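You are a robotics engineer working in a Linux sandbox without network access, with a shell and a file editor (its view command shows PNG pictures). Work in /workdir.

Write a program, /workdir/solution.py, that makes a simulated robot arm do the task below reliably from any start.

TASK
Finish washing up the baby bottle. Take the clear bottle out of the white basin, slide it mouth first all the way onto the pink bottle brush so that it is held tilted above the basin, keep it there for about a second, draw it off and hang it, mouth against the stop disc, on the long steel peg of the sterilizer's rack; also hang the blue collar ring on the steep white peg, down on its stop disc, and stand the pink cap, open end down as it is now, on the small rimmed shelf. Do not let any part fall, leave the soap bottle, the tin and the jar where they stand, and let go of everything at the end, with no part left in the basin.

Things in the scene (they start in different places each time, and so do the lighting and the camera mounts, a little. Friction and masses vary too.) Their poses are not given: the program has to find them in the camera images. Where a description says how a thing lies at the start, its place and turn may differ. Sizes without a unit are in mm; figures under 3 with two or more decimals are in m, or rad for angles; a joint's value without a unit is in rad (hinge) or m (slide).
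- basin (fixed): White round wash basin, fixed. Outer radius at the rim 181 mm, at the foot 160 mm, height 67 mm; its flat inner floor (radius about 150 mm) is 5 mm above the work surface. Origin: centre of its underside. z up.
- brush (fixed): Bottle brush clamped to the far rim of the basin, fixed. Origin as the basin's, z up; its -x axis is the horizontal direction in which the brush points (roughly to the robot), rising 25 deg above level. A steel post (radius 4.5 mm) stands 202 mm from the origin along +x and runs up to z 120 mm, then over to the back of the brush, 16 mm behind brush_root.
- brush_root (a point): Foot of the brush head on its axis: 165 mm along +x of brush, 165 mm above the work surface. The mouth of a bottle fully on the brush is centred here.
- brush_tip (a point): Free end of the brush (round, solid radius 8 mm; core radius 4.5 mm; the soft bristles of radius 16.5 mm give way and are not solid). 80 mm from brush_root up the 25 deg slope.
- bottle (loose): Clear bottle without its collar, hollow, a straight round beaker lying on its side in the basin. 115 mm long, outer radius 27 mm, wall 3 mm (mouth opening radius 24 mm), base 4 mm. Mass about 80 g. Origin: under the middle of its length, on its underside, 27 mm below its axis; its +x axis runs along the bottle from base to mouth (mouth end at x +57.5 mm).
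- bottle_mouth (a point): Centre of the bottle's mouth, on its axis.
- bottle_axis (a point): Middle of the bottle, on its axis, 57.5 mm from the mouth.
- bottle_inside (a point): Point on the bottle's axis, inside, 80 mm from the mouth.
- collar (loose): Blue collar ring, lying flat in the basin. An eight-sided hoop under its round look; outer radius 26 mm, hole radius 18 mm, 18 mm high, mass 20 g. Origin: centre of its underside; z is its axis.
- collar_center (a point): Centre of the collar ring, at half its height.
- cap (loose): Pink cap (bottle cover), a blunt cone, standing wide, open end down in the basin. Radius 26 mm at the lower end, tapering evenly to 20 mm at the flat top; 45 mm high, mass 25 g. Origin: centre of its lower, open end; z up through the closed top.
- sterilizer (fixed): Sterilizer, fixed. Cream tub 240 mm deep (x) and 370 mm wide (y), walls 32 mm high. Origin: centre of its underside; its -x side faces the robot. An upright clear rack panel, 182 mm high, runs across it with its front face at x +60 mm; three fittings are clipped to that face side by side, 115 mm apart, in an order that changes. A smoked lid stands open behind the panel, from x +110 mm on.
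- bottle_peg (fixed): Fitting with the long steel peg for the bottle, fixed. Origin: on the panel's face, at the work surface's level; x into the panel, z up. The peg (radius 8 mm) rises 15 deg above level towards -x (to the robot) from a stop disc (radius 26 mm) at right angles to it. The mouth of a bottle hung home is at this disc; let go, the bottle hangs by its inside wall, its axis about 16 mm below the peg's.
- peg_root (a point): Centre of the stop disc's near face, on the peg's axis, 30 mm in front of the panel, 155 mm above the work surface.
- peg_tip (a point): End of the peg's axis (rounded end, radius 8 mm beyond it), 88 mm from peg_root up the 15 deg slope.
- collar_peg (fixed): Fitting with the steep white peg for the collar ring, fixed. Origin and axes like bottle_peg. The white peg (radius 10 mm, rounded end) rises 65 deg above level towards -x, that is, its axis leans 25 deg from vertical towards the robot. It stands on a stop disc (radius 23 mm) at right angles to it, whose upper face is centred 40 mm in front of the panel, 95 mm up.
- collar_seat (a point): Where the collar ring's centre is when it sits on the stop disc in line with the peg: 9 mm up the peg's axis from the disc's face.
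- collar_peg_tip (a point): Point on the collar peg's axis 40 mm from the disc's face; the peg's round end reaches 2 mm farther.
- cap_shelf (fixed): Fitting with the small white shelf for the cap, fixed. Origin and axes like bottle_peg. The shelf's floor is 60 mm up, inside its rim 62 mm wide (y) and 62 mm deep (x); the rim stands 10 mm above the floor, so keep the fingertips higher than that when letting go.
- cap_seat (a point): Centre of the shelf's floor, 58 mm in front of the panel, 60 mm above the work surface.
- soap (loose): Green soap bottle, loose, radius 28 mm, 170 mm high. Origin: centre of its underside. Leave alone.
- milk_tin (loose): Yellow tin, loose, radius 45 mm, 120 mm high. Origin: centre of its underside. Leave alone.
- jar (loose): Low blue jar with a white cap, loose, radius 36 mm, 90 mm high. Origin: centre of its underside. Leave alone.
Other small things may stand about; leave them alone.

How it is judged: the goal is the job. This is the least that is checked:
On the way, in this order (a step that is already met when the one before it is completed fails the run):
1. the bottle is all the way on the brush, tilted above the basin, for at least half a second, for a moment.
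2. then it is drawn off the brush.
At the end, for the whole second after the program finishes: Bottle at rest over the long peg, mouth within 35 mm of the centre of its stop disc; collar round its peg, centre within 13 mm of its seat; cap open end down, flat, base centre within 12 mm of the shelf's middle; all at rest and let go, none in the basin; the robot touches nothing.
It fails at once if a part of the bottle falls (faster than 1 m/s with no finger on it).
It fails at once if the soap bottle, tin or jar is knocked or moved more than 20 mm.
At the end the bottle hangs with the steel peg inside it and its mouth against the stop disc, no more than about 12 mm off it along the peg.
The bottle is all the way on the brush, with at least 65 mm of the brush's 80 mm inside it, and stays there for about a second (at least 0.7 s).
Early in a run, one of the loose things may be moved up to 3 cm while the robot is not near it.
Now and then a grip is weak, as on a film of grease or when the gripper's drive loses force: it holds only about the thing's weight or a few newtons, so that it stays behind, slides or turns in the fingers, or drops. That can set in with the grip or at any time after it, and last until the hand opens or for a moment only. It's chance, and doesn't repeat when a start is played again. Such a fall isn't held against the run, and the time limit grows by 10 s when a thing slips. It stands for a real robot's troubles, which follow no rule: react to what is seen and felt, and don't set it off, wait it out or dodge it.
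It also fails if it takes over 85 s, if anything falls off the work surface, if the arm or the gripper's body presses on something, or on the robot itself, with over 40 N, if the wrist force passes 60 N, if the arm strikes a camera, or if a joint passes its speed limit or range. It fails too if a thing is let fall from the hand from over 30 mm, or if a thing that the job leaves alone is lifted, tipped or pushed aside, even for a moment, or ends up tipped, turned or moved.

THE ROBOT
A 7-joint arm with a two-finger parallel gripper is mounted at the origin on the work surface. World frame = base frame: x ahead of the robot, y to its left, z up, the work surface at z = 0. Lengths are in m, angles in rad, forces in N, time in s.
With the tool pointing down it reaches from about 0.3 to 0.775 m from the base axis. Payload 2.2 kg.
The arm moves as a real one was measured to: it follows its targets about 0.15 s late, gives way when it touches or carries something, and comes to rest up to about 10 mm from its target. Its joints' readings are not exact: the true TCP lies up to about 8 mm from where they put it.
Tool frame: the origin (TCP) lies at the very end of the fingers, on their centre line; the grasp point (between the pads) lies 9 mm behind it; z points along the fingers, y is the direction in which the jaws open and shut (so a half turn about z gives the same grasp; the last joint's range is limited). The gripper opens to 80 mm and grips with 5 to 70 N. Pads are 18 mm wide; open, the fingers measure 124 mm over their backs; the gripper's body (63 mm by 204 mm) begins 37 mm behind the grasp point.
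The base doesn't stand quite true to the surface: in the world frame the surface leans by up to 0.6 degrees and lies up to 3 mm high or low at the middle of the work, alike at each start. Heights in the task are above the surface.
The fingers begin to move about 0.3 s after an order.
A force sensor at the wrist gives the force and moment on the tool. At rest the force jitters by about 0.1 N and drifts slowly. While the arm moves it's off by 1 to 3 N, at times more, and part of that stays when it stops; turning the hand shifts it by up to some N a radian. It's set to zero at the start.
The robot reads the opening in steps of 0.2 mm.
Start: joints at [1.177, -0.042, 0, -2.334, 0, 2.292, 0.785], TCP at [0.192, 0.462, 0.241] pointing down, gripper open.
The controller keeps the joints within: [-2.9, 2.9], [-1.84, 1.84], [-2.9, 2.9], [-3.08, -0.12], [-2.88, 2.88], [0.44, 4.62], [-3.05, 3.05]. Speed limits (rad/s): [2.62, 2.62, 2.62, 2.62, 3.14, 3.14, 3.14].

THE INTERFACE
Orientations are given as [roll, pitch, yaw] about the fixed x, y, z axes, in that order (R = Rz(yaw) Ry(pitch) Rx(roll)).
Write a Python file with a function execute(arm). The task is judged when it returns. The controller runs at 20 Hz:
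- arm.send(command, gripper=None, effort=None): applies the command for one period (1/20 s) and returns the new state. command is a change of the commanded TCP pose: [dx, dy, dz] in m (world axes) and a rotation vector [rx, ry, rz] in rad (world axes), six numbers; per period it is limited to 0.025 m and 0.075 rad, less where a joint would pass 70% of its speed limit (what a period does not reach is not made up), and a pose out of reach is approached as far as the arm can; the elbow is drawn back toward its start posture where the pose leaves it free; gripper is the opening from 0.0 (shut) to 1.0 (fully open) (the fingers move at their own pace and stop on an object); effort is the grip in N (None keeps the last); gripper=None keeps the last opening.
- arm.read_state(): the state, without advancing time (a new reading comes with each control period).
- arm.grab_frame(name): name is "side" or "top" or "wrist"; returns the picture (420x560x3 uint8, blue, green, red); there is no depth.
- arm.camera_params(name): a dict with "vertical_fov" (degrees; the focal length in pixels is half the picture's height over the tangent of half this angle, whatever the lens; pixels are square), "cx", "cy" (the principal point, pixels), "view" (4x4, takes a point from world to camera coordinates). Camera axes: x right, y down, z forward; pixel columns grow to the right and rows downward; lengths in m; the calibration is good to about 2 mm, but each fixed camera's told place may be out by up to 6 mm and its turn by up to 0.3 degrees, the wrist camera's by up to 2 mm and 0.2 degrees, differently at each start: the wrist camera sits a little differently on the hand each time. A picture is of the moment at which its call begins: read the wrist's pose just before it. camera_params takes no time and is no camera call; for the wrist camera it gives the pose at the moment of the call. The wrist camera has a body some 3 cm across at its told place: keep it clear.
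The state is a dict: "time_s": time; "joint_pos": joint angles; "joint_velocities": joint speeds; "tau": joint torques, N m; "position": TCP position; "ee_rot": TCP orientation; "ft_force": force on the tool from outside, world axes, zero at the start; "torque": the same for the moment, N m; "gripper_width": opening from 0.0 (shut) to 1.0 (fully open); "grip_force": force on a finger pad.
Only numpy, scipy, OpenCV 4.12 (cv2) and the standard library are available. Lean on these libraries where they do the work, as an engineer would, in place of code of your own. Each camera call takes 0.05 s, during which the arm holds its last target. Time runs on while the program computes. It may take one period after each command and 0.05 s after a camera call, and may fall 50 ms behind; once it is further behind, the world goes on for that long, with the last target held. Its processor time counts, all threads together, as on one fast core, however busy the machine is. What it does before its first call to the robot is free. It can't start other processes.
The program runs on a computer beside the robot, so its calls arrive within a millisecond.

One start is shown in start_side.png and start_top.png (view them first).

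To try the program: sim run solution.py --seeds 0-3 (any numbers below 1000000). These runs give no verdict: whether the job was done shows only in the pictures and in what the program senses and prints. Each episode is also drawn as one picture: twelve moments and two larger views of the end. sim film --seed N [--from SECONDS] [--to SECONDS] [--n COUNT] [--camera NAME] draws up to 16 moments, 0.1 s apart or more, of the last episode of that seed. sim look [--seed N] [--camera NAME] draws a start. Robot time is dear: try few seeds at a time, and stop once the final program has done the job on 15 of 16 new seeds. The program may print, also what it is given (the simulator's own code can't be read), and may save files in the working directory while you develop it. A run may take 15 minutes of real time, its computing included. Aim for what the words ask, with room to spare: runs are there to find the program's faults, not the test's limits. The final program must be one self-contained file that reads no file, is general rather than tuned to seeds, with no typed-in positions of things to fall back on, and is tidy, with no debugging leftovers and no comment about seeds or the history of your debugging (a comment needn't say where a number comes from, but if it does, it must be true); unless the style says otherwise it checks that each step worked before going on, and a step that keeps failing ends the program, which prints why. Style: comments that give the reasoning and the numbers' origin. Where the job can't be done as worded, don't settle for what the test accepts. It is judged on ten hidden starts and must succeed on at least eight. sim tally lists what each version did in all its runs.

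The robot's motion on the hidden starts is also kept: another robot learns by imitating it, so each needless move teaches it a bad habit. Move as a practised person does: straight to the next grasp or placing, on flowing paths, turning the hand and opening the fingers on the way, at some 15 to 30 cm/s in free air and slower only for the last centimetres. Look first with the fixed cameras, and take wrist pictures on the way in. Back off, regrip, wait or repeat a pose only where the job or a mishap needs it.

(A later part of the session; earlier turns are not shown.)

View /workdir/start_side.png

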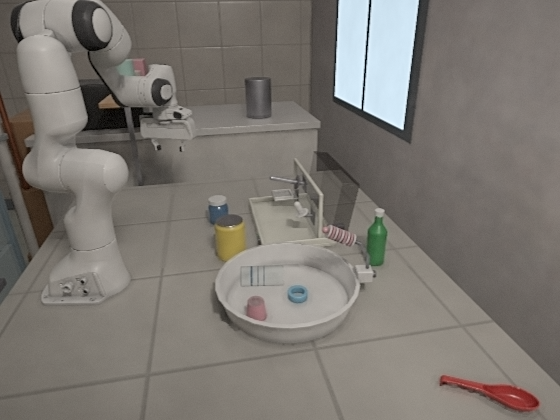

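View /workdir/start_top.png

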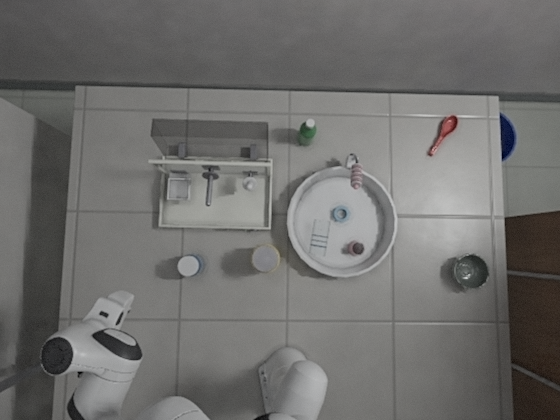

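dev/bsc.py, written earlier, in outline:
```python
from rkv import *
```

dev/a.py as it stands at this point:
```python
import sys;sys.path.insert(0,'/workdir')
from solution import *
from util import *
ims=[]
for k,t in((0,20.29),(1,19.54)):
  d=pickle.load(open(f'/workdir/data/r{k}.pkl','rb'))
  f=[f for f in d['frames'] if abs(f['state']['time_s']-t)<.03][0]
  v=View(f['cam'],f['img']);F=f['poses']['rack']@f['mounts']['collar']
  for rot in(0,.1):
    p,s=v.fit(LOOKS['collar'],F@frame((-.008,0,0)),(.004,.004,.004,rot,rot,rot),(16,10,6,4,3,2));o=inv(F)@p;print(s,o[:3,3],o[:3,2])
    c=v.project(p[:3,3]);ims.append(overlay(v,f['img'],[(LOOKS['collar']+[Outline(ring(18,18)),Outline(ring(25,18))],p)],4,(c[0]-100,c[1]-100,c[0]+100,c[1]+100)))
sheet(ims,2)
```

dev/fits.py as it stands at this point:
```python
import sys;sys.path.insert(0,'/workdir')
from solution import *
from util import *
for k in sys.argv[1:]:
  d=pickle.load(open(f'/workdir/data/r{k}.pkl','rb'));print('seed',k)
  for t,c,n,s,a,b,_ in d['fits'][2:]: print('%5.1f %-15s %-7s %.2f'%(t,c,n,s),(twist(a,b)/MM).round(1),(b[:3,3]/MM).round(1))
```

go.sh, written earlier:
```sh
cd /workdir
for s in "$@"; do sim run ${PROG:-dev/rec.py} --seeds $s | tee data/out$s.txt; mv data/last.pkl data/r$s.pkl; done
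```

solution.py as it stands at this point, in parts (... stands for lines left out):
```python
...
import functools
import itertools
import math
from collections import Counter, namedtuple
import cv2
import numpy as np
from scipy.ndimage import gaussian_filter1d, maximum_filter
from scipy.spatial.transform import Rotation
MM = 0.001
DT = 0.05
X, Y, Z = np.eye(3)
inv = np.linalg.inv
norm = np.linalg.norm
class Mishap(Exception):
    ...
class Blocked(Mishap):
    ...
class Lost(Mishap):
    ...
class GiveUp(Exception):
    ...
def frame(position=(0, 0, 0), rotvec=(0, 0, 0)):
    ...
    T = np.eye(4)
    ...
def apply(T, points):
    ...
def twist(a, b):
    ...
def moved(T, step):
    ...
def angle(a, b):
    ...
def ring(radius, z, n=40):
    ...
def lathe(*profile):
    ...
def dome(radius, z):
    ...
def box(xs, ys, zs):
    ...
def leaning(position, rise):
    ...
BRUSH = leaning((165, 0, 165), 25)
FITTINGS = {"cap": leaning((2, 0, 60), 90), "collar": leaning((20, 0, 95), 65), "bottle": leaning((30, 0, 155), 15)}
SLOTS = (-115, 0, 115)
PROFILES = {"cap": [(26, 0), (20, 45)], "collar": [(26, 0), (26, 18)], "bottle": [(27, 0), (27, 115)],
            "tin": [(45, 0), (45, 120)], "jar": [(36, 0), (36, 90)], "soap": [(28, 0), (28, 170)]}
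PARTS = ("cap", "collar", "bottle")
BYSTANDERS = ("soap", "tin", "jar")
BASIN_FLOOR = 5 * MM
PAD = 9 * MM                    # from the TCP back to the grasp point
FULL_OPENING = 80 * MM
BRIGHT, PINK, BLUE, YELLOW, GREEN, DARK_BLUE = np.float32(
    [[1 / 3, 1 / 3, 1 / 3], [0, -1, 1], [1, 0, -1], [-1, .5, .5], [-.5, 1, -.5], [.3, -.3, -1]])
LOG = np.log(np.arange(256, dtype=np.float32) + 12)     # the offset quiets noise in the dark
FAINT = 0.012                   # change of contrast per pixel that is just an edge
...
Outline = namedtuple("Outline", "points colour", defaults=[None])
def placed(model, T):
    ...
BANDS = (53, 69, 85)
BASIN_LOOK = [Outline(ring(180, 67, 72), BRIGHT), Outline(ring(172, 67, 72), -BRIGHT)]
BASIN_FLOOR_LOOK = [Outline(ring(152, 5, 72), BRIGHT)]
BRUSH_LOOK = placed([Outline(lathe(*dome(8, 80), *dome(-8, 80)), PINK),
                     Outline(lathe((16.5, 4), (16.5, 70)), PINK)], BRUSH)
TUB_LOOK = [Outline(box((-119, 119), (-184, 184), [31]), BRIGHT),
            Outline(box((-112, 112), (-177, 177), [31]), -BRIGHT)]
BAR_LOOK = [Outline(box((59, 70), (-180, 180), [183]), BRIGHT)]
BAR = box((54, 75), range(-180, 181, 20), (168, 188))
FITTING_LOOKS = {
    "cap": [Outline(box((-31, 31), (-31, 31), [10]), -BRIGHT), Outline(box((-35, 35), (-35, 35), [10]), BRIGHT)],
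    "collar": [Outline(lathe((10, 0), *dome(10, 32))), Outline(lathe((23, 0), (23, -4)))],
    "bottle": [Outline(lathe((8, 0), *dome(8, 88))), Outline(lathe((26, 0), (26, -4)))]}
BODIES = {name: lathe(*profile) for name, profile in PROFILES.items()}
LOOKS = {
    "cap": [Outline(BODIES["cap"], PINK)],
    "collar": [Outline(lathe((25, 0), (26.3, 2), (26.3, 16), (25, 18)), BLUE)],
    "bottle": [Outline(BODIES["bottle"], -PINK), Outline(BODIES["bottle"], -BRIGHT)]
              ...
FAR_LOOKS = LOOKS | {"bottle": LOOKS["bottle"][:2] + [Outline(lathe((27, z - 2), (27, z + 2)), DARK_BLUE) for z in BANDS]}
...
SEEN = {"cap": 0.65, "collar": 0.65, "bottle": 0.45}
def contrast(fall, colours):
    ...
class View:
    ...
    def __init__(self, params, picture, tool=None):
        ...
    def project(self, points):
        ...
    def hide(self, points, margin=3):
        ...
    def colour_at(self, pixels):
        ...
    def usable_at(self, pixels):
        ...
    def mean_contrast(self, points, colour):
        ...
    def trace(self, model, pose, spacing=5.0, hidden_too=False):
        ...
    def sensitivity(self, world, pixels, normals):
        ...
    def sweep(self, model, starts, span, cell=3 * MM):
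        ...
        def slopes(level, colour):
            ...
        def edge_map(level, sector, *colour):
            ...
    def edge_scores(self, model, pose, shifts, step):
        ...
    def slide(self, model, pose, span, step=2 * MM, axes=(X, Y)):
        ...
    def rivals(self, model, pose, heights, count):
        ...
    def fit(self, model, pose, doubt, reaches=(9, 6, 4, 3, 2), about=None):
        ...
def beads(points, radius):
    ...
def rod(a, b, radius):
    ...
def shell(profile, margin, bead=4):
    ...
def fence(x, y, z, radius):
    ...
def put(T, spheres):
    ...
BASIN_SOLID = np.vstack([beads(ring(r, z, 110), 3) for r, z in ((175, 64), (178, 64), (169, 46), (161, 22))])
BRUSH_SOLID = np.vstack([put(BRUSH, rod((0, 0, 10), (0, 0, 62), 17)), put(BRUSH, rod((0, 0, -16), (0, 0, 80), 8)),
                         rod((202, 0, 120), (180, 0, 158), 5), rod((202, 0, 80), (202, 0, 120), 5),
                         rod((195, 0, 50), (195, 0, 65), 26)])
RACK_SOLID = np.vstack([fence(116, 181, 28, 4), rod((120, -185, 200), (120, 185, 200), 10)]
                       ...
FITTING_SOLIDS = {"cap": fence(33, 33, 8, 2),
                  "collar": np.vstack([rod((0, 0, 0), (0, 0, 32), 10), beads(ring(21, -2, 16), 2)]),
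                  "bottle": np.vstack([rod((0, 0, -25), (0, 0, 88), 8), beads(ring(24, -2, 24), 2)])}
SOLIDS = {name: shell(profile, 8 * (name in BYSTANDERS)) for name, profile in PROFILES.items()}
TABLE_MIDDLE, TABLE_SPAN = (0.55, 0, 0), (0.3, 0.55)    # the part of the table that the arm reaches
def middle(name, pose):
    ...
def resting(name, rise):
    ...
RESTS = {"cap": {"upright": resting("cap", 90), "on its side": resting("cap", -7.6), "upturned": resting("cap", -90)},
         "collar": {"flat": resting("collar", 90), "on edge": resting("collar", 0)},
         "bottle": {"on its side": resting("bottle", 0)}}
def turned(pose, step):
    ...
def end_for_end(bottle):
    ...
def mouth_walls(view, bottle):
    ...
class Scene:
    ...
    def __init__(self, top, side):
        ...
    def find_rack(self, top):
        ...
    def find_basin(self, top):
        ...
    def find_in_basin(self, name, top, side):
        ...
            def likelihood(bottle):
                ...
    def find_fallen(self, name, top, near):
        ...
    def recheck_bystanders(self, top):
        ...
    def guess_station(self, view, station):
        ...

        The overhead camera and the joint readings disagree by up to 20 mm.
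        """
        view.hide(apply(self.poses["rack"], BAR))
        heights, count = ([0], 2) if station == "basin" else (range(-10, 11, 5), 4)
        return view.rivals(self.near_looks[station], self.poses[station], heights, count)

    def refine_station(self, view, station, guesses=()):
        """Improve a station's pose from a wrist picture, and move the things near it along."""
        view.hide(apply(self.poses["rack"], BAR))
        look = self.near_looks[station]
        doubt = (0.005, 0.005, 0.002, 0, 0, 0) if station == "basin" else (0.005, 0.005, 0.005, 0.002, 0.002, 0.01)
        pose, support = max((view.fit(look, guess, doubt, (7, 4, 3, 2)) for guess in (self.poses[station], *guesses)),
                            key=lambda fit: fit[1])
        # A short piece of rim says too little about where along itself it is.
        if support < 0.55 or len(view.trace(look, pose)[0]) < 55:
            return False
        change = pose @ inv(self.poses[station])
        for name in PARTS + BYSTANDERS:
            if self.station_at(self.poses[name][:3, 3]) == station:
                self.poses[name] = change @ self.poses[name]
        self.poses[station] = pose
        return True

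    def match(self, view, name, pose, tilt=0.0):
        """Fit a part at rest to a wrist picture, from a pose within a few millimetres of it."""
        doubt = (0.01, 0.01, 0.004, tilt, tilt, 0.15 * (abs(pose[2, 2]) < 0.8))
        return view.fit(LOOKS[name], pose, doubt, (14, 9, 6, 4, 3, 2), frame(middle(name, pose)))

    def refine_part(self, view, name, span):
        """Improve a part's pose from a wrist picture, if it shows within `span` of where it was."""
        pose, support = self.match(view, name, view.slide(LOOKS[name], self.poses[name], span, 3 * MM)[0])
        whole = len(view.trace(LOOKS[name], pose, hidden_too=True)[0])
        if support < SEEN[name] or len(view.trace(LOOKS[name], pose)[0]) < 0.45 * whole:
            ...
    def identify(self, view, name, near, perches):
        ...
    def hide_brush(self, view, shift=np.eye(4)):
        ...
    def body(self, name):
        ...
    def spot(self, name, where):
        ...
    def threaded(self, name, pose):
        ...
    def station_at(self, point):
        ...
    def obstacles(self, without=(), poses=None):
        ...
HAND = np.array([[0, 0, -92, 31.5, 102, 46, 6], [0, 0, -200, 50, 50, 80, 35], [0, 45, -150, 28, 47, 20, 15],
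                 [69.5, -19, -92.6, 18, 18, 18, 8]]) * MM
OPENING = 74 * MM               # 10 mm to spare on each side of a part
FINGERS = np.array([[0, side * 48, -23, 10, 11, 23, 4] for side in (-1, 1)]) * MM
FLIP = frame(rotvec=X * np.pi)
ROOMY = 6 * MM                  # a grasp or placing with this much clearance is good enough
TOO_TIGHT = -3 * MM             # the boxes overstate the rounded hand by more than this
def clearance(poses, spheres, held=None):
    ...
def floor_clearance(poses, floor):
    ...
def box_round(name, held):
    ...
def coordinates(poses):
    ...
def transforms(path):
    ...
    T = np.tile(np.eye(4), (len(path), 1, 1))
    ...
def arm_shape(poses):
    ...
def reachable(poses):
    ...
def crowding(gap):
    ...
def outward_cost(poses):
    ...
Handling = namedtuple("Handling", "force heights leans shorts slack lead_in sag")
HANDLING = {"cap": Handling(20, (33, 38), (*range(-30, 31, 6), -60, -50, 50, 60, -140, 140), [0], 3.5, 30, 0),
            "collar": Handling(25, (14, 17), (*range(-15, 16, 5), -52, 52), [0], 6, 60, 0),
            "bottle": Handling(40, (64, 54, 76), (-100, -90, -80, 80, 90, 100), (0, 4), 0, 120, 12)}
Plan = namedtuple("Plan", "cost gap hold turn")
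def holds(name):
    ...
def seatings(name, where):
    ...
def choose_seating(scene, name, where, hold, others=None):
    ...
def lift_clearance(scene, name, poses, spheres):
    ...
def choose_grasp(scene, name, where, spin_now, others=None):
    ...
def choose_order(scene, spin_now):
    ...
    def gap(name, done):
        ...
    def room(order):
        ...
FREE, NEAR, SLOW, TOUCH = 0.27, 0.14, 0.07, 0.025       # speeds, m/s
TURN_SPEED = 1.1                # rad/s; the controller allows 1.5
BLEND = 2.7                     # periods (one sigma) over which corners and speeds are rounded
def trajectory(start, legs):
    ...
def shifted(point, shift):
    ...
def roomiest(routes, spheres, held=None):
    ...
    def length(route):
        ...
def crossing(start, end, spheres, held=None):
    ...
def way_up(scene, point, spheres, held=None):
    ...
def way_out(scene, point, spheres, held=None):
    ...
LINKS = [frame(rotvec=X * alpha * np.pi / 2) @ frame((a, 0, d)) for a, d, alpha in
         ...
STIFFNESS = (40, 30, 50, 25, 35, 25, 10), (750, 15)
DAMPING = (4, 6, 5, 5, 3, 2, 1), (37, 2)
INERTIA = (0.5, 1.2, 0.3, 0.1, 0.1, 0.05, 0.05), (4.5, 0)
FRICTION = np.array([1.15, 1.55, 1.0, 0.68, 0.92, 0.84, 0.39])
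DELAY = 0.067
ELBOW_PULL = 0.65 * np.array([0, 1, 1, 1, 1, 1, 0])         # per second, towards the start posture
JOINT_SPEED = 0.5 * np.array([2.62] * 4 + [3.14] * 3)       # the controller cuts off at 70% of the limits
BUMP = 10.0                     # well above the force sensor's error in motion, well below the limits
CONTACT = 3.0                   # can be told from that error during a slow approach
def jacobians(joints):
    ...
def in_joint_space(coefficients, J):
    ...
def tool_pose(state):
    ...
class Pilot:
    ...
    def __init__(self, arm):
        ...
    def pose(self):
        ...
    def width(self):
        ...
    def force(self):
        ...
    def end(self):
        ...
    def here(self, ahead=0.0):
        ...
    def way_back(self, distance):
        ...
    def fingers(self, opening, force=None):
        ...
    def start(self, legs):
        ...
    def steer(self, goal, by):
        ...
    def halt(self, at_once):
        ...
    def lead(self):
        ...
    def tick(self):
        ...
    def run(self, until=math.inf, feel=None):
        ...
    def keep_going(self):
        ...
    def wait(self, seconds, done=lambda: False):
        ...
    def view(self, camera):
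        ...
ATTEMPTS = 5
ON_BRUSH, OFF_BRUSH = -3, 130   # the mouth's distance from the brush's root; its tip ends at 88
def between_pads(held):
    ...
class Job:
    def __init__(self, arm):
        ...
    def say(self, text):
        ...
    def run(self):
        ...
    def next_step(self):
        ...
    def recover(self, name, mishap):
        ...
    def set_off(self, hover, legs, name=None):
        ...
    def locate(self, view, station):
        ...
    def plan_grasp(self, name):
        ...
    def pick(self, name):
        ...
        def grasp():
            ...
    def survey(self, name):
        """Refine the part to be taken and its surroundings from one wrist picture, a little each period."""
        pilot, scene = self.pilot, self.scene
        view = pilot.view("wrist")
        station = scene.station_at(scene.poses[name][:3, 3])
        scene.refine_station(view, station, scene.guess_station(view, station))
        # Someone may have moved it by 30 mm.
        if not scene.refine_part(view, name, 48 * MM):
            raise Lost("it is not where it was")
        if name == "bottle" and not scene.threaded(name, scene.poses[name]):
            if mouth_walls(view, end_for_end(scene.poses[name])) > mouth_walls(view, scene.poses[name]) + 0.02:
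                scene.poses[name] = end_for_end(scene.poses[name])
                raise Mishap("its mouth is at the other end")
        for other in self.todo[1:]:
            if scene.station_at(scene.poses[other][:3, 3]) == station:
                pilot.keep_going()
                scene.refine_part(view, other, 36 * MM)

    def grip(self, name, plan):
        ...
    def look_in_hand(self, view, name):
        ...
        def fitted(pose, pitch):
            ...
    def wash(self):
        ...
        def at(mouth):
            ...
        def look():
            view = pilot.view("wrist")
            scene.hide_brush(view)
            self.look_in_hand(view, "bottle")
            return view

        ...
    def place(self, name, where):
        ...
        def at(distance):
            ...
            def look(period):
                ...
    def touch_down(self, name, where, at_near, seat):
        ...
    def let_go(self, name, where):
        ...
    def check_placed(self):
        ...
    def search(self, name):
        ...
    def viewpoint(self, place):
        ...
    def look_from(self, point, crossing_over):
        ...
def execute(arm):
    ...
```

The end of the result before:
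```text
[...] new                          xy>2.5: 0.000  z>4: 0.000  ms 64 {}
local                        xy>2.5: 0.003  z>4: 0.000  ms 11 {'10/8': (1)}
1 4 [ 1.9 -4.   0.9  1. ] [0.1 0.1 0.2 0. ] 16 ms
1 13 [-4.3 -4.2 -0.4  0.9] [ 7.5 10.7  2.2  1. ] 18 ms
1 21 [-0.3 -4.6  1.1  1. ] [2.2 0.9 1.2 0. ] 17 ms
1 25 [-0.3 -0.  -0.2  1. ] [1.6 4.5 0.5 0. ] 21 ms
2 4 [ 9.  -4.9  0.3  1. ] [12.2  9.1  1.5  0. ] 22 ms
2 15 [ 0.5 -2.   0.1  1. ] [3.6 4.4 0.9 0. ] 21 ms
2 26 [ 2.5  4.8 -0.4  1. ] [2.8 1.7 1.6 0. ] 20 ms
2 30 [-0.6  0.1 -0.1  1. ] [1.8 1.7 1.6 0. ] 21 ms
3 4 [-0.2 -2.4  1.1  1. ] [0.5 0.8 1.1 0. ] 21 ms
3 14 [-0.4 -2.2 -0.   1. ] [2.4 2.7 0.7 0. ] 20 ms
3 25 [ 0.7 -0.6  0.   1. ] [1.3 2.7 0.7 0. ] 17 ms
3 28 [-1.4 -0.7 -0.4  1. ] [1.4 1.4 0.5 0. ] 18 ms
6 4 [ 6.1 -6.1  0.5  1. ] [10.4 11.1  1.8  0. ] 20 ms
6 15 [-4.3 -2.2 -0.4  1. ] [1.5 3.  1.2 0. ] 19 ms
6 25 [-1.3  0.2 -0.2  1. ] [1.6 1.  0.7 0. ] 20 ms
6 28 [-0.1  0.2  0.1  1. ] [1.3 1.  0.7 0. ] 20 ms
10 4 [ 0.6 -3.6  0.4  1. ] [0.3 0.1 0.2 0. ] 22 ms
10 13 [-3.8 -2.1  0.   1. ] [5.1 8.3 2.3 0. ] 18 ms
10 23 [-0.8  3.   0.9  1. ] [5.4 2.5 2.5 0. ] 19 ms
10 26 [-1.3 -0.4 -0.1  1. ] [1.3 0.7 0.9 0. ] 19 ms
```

```bash
cd /workdir/dev && cat > bsd.py <<'E'
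from bsc import *
L=BASIN_LOOK+BASIN_FLOOR_LOOK
for c in B:
    if c['f']['held'] is not None: continue
    d=pickle.load(open(f'/workdir/data/r{c["k"]}.pkl','rb'));P=d['frames'][2]['poses']
    t,_,n,s,a,b,_=next(x for x in d['fits'] if x[0]>=c['t'] and x[1]=='refine_part')
    sh=middle(n,b)-middle(n,P[n]);g=frame(sh)@P['basin'];v=c['v']
    p,s=v.fit(L,g,(.005,.005,.002,0,0,0),(7,4,3,2))
    riv=max((v.fit(L,q,(.005,.005,.002,0,0,0),(7,4,3,2)) for q in v.rivals(L,P['basin'],[0],3)),key=lambda f:f[1])
    print(c['k'],n,'shift',(sh/MM).round(1),'implied',(g[:3,3]/MM).round(1),'fit',((p-g)[:3,3]/MM).round(1),'%.2f'%s,'rival',((riv[0]-g)[:3,3]/MM).round(1),'%.2f'%riv[1])
E
python3 bsd.py
```

```text
1 cap shift [  8.  -20.7   1.6] implied [ 549.2 -139.7    0.7] fit [-1.   2.9  0.9] 0.84 rival [-1.2  2.9 -0.1] 0.81
1 collar shift [  4.2 -15.3   4.3] implied [ 545.5 -134.3    3.4] fit [ 1.3 -0.8 -0.1] 0.80 rival [10.2 -5.6 -4. ] 0.66
1 bottle shift [  5.2 -10.    5.6] implied [ 546.4 -129.     4.6] fit [-0.8 -0.1  0.1] 0.67 rival [-2.1 -9.9 -5.5] 0.78
2 cap shift [ 3.3 -9.5  2.8] implied [ 489.8 -234.3    2.4] fit [ 0.5  0.  -0.5] 0.67 rival [ 9.2 -8.8 -2.8] 0.71
2 collar shift [ 0.1 -7.3  3.1] implied [ 486.5 -232.1    2.8] fit [ 1.1 -0.4  0.2] 0.82 rival [-2.3 -1.3 -3.1] 0.70
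2 bottle shift [ 2.1 -4.7  3.6] implied [ 488.6 -229.4    3.2] fit [ 1.9  1.  -0.5] 0.68 rival [ 0.9  2.9 -4. ] 0.66
3 cap shift [ 4.1 -5.   0.6] implied [ 515.5 -129.3    0.5] fit [-0.1  1.1  1.7] 0.78 rival [0.3 2.  0.1] 0.73
3 collar shift [5.6 0.7 3.5] implied [ 517.  -123.5    3.4] fit [ 0.1 -0.4  0.1] 0.69 rival [-1.9 -5.5 -3.5] 0.73
3 bottle shift [5.4 2.5 5.4] implied [ 516.8 -121.8    5.3] fit [-1.4  1.3  0.4] 0.63 rival [-0.1 -3.5 -4.4] 0.75
6 cap shift [ 5.  -8.6  3.8] implied [ 497.8 -223.5    3.2] fit [ 0.5 -0.   0.9] 0.71 rival [11.1 -3.8 -3.4] 0.74
6 collar shift [-2.6 -5.3  5.3] implied [ 490.2 -220.2    4.7] fit [ 1.7 -0.4 -1.4] 0.67 rival [ 1.  -4.  -5.7] 0.73
6 bottle shift [ 2.3 -2.3  6. ] implied [ 495.  -217.2    5.4] fit [-0.1 -1.3  0.3] 0.42 rival [-1.6 -3.4 -6.1] 0.75
10 cap shift [ 10.5 -14.2   0.7] implied [ 534.  -182.1   -0.1] fit [ 1.1  3.5 -0.4] 0.44 rival [-4.1  2.1 -0.4] 0.72
10 collar shift [  5.1 -10.4   2.6] implied [ 528.6 -178.4    1.8] fit [-0.6  0.2 -0.3] 0.76 rival [-4.4  4.1 -2.9] 0.75
10 bottle shift [ 8.  -3.9  5.3] implied [ 531.5 -171.8    4.5] fit [ 0.1 -0.5  2. ] 0.66 rival [-3.6 -1.1 -4.2] 0.73
```

```bash
cd /workdir && python3 - <<'E'
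s=open('solution.py').read()
def rep(a,b,n=1):
    global s
    assert s.count(a)==n,(s.count(a),a)
    s=s.replace(a,b)
a=s.index('    def refine_station(self');b=s.index('    def match(self')
s=s[:a]+'''    def refine_station(self, view, station, guesses=()):
        """Improve a station's pose from a wrist picture, starting from where it is and from any guesses."""
        view.hide(apply(self.poses["rack"], BAR))
        look = self.near_looks[station]
        # The basin's edges are soft and all alike, so a guess must fit clearly better to be believed.
        doubt, margin = {"basin": ((0.005, 0.005, 0.002, 0, 0, 0), 0.15),
                         "rack": ((0.005, 0.005, 0.005, 0.002, 0.002, 0.01), 0.0)}[station]
        fits = [view.fit(look, guess, doubt, (7, 4, 3, 2)) for guess in (self.poses[station], *guesses)]
        pose, support = max(fits, key=lambda fit: fit[1] + margin * (fit is fits[0]))
        # A short piece of rim says too little about where along itself it is.
        if support < 0.55 or len(view.trace(look, pose)[0]) < 55:
            return False
        self.move_station(station, pose @ inv(self.poses[station]))
        return True

    def move_station(self, station, change):
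        """Correct a station's pose, and those of the things near it alike."""
        near = [name for name in PARTS + BYSTANDERS if self.station_at(self.poses[name][:3, 3]) == station]
        for name in near + [station]:
            self.poses[name] = change @ self.poses[name]

'''+s[b:]
a=s.index('        view = pilot.view("wrist")\n        station = scene.station_at');b=s.index('        if name == "bottle" and not scene.threaded(name, scene.poses[name]):')
s=s[:a]+'''        view, expected = pilot.view("wrist"), scene.poses[name]
        station = scene.station_at(expected[:3, 3])
        # Someone may have moved it by 30 mm. If not, all round it is off by as much as it is.
        if not scene.refine_part(view, name, 48 * MM):
            raise Lost("it is not where it was")
        pilot.keep_going()
        found, guesses = scene.poses[name], scene.guess_station(view, station)
        scene.move_station(station, frame(middle(name, found) - middle(name, expected)))
        scene.refine_station(view, station, guesses)
        scene.poses[name] = found
'''+s[b:]
open('solution.py','w').write(s)
E
bash dev/go.sh 4 5 7; cd dev;python3 fits.py 4 5 7 | grep -v refine_station
```

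```text
seed 4: ran (40.92 s, 0.67 s of it while the program computed)
  peaks (forces smoothed over 0.04 s; joint_speed as a share of its limit): {'wrist_N': 10.69, 'joint_speed': 0.53}
  printed:
          touch cap [ 0.2 -1.2  0. ] [ 0.1 -1.6  4.2]
     11.9 s  cap: in place
     17.3 s  collar: it slipped out of the fingers
     18.9 s  collar: found
          touch collar [-0.6  0.2 -0.7] [-3.3 -1.3  4.6]
     26.7 s  collar: in place
     33.1 s  bottle: washed, 84 mm onto the brush
          touch bottle [-13.3  -0.4  -2.3] [-4.4 -1.   1.7]
     39.5 s  bottle: in place
     39.5 s  all done
seed 4 drawn, picture: /workdir/pics/film_37_4.png
1 run
seed 5: ran (37.68 s, 0.58 s of it while the program computed)
  peaks (forces smoothed over 0.04 s; joint_speed as a share of its limit): {'wrist_N': 6.02, 'joint_speed': 0.51}
  printed:
          touch cap [-0.4 -0.6 -1. ] [-1.1 -0.8  3.4]
     11.7 s  cap: in place
          touch collar [-0.3 -0.6 -2.8] [-7.1 -4.4 10.7]
     21.6 s  collar: in place
     30.6 s  bottle: washed, 84 mm onto the brush
          touch bottle [-12.8  -0.3  -3.1] [-3.1 -0.6  0. ]
     36.3 s  bottle: in place
     36.3 s  all done
seed 5 drawn, picture: /workdir/pics/film_38_5.png
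1 run
seed 7: ran (41.23 s, 0.78 s of it while the program computed)
  peaks (forces smoothed over 0.04 s; joint_speed as a share of its limit): {'wrist_N': 6.87, 'joint_speed': 0.5}
  printed:
      6.6 s  cap: it slipped out of the fingers
      8.5 s  cap: found
          touch cap [-0.  -0.5 -3.9] [-0.5 -0.1  3.7]
     16.8 s  cap: in place
          touch collar [-0.3 -0.4  0.7] [-3.2 -0.6  5.3]
     26.1 s  collar: in place
     33.0 s  bottle: washed, 84 mm onto the brush
          touch bottle [-13.   -0.7  -1.7] [-2.9 -0.2  1.2]
     39.8 s  bottle: in place
     39.8 s  all done
seed 7 drawn, picture: /workdir/pics/film_39_7.png
1 run
seed 4
  3.8 refine_part     cap     0.97 [-0.7  0.6  2.1 -0.   0.   0. ] [ 559.5 -123.1    6.1]
  3.9 refine_part     collar  0.95 [ 0.9  0.   2.2 -0.  -0.   0. ] [ 477.2 -215.9    8.8]
  4.0 refine_part     bottle  0.65 [ -2.1  -0.7   0.9  -0.   -0.  -53.8] [ 505.7 -109.2   34.4]
  4.4 refine_part     cap     0.99 [-1.5  0.5  0.8 -0.   0.  -0. ] [ 558.  -122.7    7. ]
  6.5 look_in_hand    cap     1.00 [-0.6 -0.9 -1.1 -0.8 -0.9 -0. ] [ 558.4 -123.9   65.4]
  9.3 look_in_hand    cap     1.00 [-0.2 -0.1  0.3  0.1  0.   0. ] [436.2 455.3 177.9]
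 10.0 look_in_hand    cap     0.98 [-0.  -0.1  0.  -0.3 -0.5  0.1] [455.5 461.2 103.4]
 11.9 check_placed    cap     0.96 [ 0.9  0.5  0.2 -3.8 -0.4  0.3] [460.2 460.   66.2]
 14.9 refine_part     collar  0.93 [ 0.5  0.3 -1.6 -0.   0.   0. ] [ 474.7 -215.6    7.2]
 15.0 refine_part     bottle  0.64 [ 1.6  1.1  1.  -0.  -0.  -0.4] [ 503.9 -108.7   33.8]
 15.5 refine_part     collar  0.93 [-0.7  1.   0.3 -0.   0.  -0. ] [ 474.  -214.6    7.5]
 19.0 identify        collar  0.88 [ 0.3 -0.6  0.7 -0.   0.  -0. ] [ 476.  -214.3    5.6]
 19.0 identify        collar  0.87 [  0.1  -0.8   0.8 -33.2  29.4  -0. ] [ 475.7 -214.5    5.7]
 19.0 identify        collar  0.21 [-0.2 -1.1 -0.6 -0.   0.  42.1] [ 477.1 -206.    30.3]
 19.0 identify        collar  0.39 [  1.3   4.    4.7 402.2 -59.7 -17.7] [ 478.5 -200.8   35.6]
 19.0 identify        collar  0.21 [ 0.6 -1.3 -0.6 -0.   0.  42.1] [ 474.7 -223.9   30.3]
 19.0 identify        collar  0.39 [  1.2   5.5  -2.4 402.2 -59.7 -17.7] [ 475.3 -217.1   28.5]
 19.0 identify        collar  0.20 [  0.4  -1.8  -0.1   0.   -0.  -28.2] [ 480.5 -207.8   30.8]
 19.0 identify        collar  0.40 [   0.     4.     3.7  281.9 -167.9   35.6] [ 480.2 -201.9   34.6]
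 19.0 identify        collar  0.20 [ -0.1  -1.5  -0.1   0.   -0.  -28.2] [ 471.1 -223.1   30.8]
 19.0 identify        collar  0.40 [   1.1    4.5   -2.1  281.9 -167.9   35.6] [ 472.2 -217.    28.8]
 19.0 identify        collar  0.24 [ 0.6 -3.2  0.1  0.  -0.  -1. ] [ 479.2 -211.2   31. ]
 19.0 identify        collar  0.40 [   5.3    1.7    4.1  207.2 -272.    92. ] [ 483.9 -206.3   35. ]
 19.0 identify        collar  0.24 [ 0.6 -3.2  0.1  0.  -0.  -1. ] [ 465.4 -222.7   31. ]
 19.0 identify        collar  0.40 [   7.2    1.1   -1.9  207.2 -272.    92. ] [ 472.  -218.4   29. ]
 19.0 identify        collar  0.22 [  1.1  -0.3  -0.   -0.    0.  -23.3] [ 475.2 -209.2   30.9]
 19.0 identify        collar  0.33 [  2.7   6.    3.6 293.6  45.2 -34.3] [ 476.8 -202.8   34.5]
 19.5 refine_part     collar  0.89 [ 0.1  0.5  0.5 -0.   0.  -0. ] [ 476.1 -213.8    6. ]
 19.6 refine_part     bottle  0.66 [-0.4 -0.  -0.2 -0.  -0.   0.5] [ 503.5 -108.7   33.5]
 20.0 refine_part     collar  0.94 [-0.1  1.3  1.1 -0.   0.  -0. ] [ 476.  -212.5    7.1]
 22.1 look_in_hand    collar  0.87 [-1.1  0.6 -1.3 -1.4  1.4 -0. ] [ 475.7 -211.5   65.1]
 24.0 look_in_hand    collar  0.94 [-0.  -0.2 -0.5 -0.7  2.4  0.2] [477.1 201.9 179.1]
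 24.3 look_in_hand    collar  0.96 [-0.  -0.1 -0.1 -0.8  2.5  0.2] [490.  227.9 163.8]
 26.7 check_placed    collar  0.87 [-0.5  0.  -0.8 -1.1  0.4 -0.7] [513.3 236.4  96.5]
 27.8 refine_part     bottle  0.60 [-0.4  1.3  0.7 -0.  -0.  -3. ] [ 506.1 -107.3   34.3]
 28.4 refine_part     bottle  0.65 [ 2.8  0.5  0.8 -0.  -0.   1.4] [ 505.9 -106.8   35.1]
 30.4 look_in_hand    bottle  0.65 [ -1.1   1.4   0.7  -4.5 -27.   -1.3] [ 513.5 -105.1   90.3]
 31.0 look_in_hand    bottle  0.76 [ 0.   0.1 -0.1  0.5 -0.2  1. ] [ 568.3 -120.4  201.1]
 33.1 look_in_hand    bottle  0.52 [-0.  -0.  -0.   0.8 -3.1  0.5] [ 693.  -103.3  162.8]
 34.5 look_in_hand    bottle  0.77 [-0.   0.  -0.  -0.6  3.3  0.1] [ 573.  -107.2  217.5]
 36.4 look_in_hand    bottle  0.69 [ 0.  -0.   0.2  0.1 -0.9 -0.6] [386.6 311.  197.1]
 36.6 look_in_hand    bottle  0.72 [-0.  -0.  -0.1 -0.1  1.   0. ] [393.9 328.4 190.9]
 39.5 check_placed    bottle  0.59 [  0.9  -0.2   1.4   3.3 -21.3   1.5] [506.2 350.1 144.1]
seed 5
  3.9 refine_part     cap     0.97 [ 1.3  0.7  1.3  0.  -0.   0. ] [ 439.2 -172.7    5.7]
  4.0 refine_part     collar  0.00 [0. 0. 0. 0. 0. 0.] [434.8 -44.1   5.8]
  4.1 refine_part     bottle  0.73 [ 1.3  1.   0.   0.   0.  14.4] [ 581.4 -126.7   32.8]
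  4.4 refine_part     cap     0.88 [-0.8  0.7  0.5 -0.  -0.   0. ] [ 438.4 -172.     6.3]
  6.6 look_in_hand    cap     1.00 [-0.6 -0.5 -1.   0.3 -0.5 -0. ] [ 438.1 -171.7   64.5]
  9.1 look_in_hand    cap     1.00 [-0.5  0.1  0.4  0.8  2.   0.1] [517.9 323.3 168.8]
  9.7 look_in_hand    cap     0.93 [ 0.1  0.  -0.5 -0.2 -0.3  0. ] [522.  321.1 102.1]
 11.7 check_placed    cap     0.85 [-0.4  0.2  0.5  9.9 -0.   0.3] [522.3 318.1  65.6]
 13.7 refine_part     collar  1.00 [ 0.9  0.5  0.2 -0.  -0.   0. ] [432.7 -40.6   6. ]
 13.8 refine_part     bottle  0.70 [-0.4  0.3  3.3  0.   0.  10.6] [ 578.2 -127.2   36.6]
 14.2 refine_part     collar  0.95 [-1.1  1.   1.9  0.  -0.   0. ] [431.6 -39.6   7.9]
 16.3 look_in_hand    collar  0.98 [-0.8 -0.3 -1.7  0.1 -0.1  0.1] [425.5 -38.2  65.1]
 18.8 look_in_hand    collar  0.90 [ 0.5  0.2 -0.6  0.   0.3  0.1] [485.6 411.5 191.1]
 19.1 look_in_hand    collar  0.94 [ 0.   0.1 -0.1 -0.   0.7 -0. ] [490.5 426.1 161.5]
 21.6 check_placed    collar  0.95 [ 1.1  0.7 -2.   0.1 -1.  -0.6] [513.9 433.7  97.2]
 25.0 refine_part     bottle  0.73 [ 0.2 -1.4  0.7 -0.  -0.   2.4] [ 581.3 -125.6   37.3]
 25.9 refine_part     bottle  0.66 [-0.9 -0.2 -1.6 -0.  -0.   0.8] [ 580.4 -125.7   35.8]
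 27.9 look_in_hand    bottle  0.83 [ -0.3   0.8   0.5  -8.7 -15.8  -1. ] [ 568.4 -123.3   87.8]
 28.5 look_in_hand    bottle  0.80 [ 0.1  0.  -0.1 -0.2 -0.2  0. ] [ 543.1 -108.2  203.3]
 30.7 look_in_hand    bottle  0.67 [ 0.1  0.   0.2  0.  -2.3  0.2] [ 683.6 -110.9  166.2]
 32.1 look_in_hand    bottle  0.80 [-0.1 -0.  -0.2 -0.4  2.2 -0.5] [555.7 -89.8 219.8]
 33.1 look_in_hand    bottle  0.83 [ 0.  -0.   0.1  0.   0.1  0.5] [442.7 156.5 200.1]
 33.4 look_in_hand    bottle  0.82 [-0.  -0.  -0.  -0.4  0.3 -0.5] [454.3 184.3 193.2]
 36.3 check_placed    bottle  0.67 [  0.6   0.4   2.2   5.7 -15.4   7.5] [571.9 206.6 145.8]
seed 7
  4.2 refine_part     cap     1.00 [-0.1 -1.2  0.3 -0.  -0.   0. ] [ 372.7 -205.3    4.7]
  4.3 refine_part     collar  0.00 [0. 0. 0. 0. 0. 0.] [ 354.8 -322.5    5.7]
  4.3 refine_part     bottle  0.56 [ 2.   0.1  0.1  0.   0.  10.7] [ 507.5 -327.9   32.8]
  4.7 refine_part     cap     0.98 [-0.5  1.   0.7 -0.   0.  -0. ] [ 372.2 -204.2    5.4]
  8.5 identify        cap     0.98 [ 0.1 -1.9 -0.1 -0.  -0.   0. ] [ 373.5 -201.4    5.6]
  8.5 identify        cap     0.98 [ 0.2 -1.8  0.9 -9.2 -8.3  0. ] [ 373.5 -201.3    6.6]
  8.5 identify        cap     0.42 [ 1.3 -0.8 -1.2 -0.  -0.   0. ] [ 370.7 -196.4   49.5]
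  8.6 identify        cap     0.45 [ 1.5 -1.2 -1.4 24.4  2.1  0. ] [ 370.9 -196.7   49.3]
  8.6 identify        cap     0.41 [-1.4  0.7 -0.4  0.   0.  -5.9] [ 360.8 -179.5   31.1]
  8.6 identify        cap     0.49 [ -0.6   0.1  -3.2 -96.4 -55.8 -22.4] [ 361.6 -180.1   28.3]
  8.6 identify        cap     0.31 [ -3.5   0.5  -0.2   0.   -0.  108. ] [ 366.  -177.1   31.3]
  8.6 identify        cap     0.41 [  -2.2    0.1   -2.5 -101.   -43.6  120.6] [ 367.3 -177.5   29. ]
  8.6 identify        cap     0.34 [  -0.3   -1.4   -0.2    0.     0.  -105.7] [ 380.2 -220.2   31.3]
  8.6 identify        cap     0.30 [ -2.8  -1.3  -1.8  75.9  44.1 -16.4] [ 377.7 -220.1   29.7]
  8.6 identify        cap     0.32 [ -2.4  -2.8   1.2   0.    0.  -64.4] [ 388.1 -212.7   32.7]
  8.6 identify        cap     0.40 [ -1.4  -1.8  -1.7  56.4  71.5 -18.7] [ 389.1 -211.7   29.8]
  8.6 identify        cap     0.30 [-0.8  1.2  0.7  0.   0.  91.9] [ 368.7 -220.3   32.2]
  8.6 identify        cap     0.38 [ -0.4   1.9  -2.1  98.1   2.8 100.8] [ 369.1 -219.6   29.4]
  8.6 identify        cap     0.32 [ 2.   1.1  1.2  0.   0.  28.5] [ 375.2 -220.4   32.7]
  8.6 identify        cap     0.40 [ 2.3  1.8 -1.1 84.1 19.6 42.3] [ 375.5 -219.7   30.3]
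  9.3 refine_part     cap     0.98 [-0.8 -1.4 -1.  -0.  -0.   0. ] [ 372.6 -202.8    4.6]
  9.4 refine_part     collar  1.00 [ 0.5 -0.5 -0.  -0.   0.  -0. ] [ 358.4 -322.9    6.1]
  9.4 refine_part     bottle  0.64 [ 1.9  2.1  2.8  0.   0.  21.2] [ 507.5 -325.7   35.9]
  9.8 refine_part     cap     0.97 [-0.7  0.4  0.6 -0.   0.  -0. ] [ 372.  -202.3    5.2]
 12.0 look_in_hand    cap     1.00 [-1.6  0.4  0.5 -2.1  0.4 -0.1] [ 371.2 -201.7   65.6]
 14.1 look_in_hand    cap     1.00 [ 0.1 -0.   1.2 -0.1  3.9 -0.1] [581.4 126.1 161.5]
 14.7 look_in_hand    cap     0.96 [ 0.1  0.1 -0.6 -0.  -1.2  0. ] [590.9 167.6  97.1]
 16.8 check_placed    cap     0.77 [-0.7 -0.3 -1.5  4.2 18.9 -0.2] [590.1 171.7  65.1]
 18.8 refine_part     collar  0.92 [-0.1  1.1  2.2 -0.   0.   0. ] [ 357.7 -318.3    8.3]
 18.9 refine_part     bottle  0.71 [ 0.9  1.9  1.6 -0.  -0.  22.8] [ 507.3 -322.    36.9]
 19.4 refine_part     collar  0.93 [ 0.2  1.1  0.6 -0.   0.  -0. ] [ 357.9 -317.2    8.9]
 21.4 look_in_hand    collar  0.91 [-0.6  1.9 -0.2 -1.3  2.8  0.1] [ 358.6 -314.4   67.9]
 23.3 look_in_hand    collar  0.89 [ 0.1 -0.   0.2 -0.   3.  -0. ] [537.7  45.5 180.2]
 23.7 look_in_hand    collar  0.91 [-0.1 -0.1 -0.1  0.1  2.6  0. ] [574.6  55.9 156.7]
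 26.1 check_placed    collar  0.91 [ 0.8 -0.5 -0.5  0.1  0.3 -0.2] [597.6  55.3  96.7]
 27.4 refine_part     bottle  0.68 [-0.1  0.9  1.3 -0.  -0.  20.7] [ 509.3 -323.    36.6]
 28.2 refine_part     bottle  0.70 [-0.5  0.3 -0.5 -0.  -0.   1.3] [ 508.8 -322.7   36.1]
 30.4 look_in_hand    bottle  0.70 [ 0.8  2.4 -0.4 -7.4 -9.4  6.6] [ 500.5 -311.4   86.7]
 30.9 look_in_hand    bottle  0.68 [ 0.1  0.1  0.   0.6 -0.5  1.9] [ 471.8 -279.3  198. ]
 33.1 look_in_hand    bottle  0.57 [-0.1  0.   0.  -1.1 -5.9  0.4] [ 604.1 -316.6  167.2]
 34.5 look_in_hand    bottle  0.69 [ 0.   0.  -0.   1.2  4.7  0.1] [ 493.9 -272.7  221. ]
 36.7 look_in_hand    bottle  0.67 [-0.1 -0.   0.   0.  -0.3 -0.1] [496.4 275.3 196.5]
 36.9 look_in_hand    bottle  0.69 [ 0.1 -0.  -0.1  0.1  2.2 -0.3] [505.9 286.  192.9]
 39.8 check_placed    bottle  0.68 [  0.6  -0.1   0.4  -2.4 -19.2   2.4] [624.3 285.6 146.8]
```

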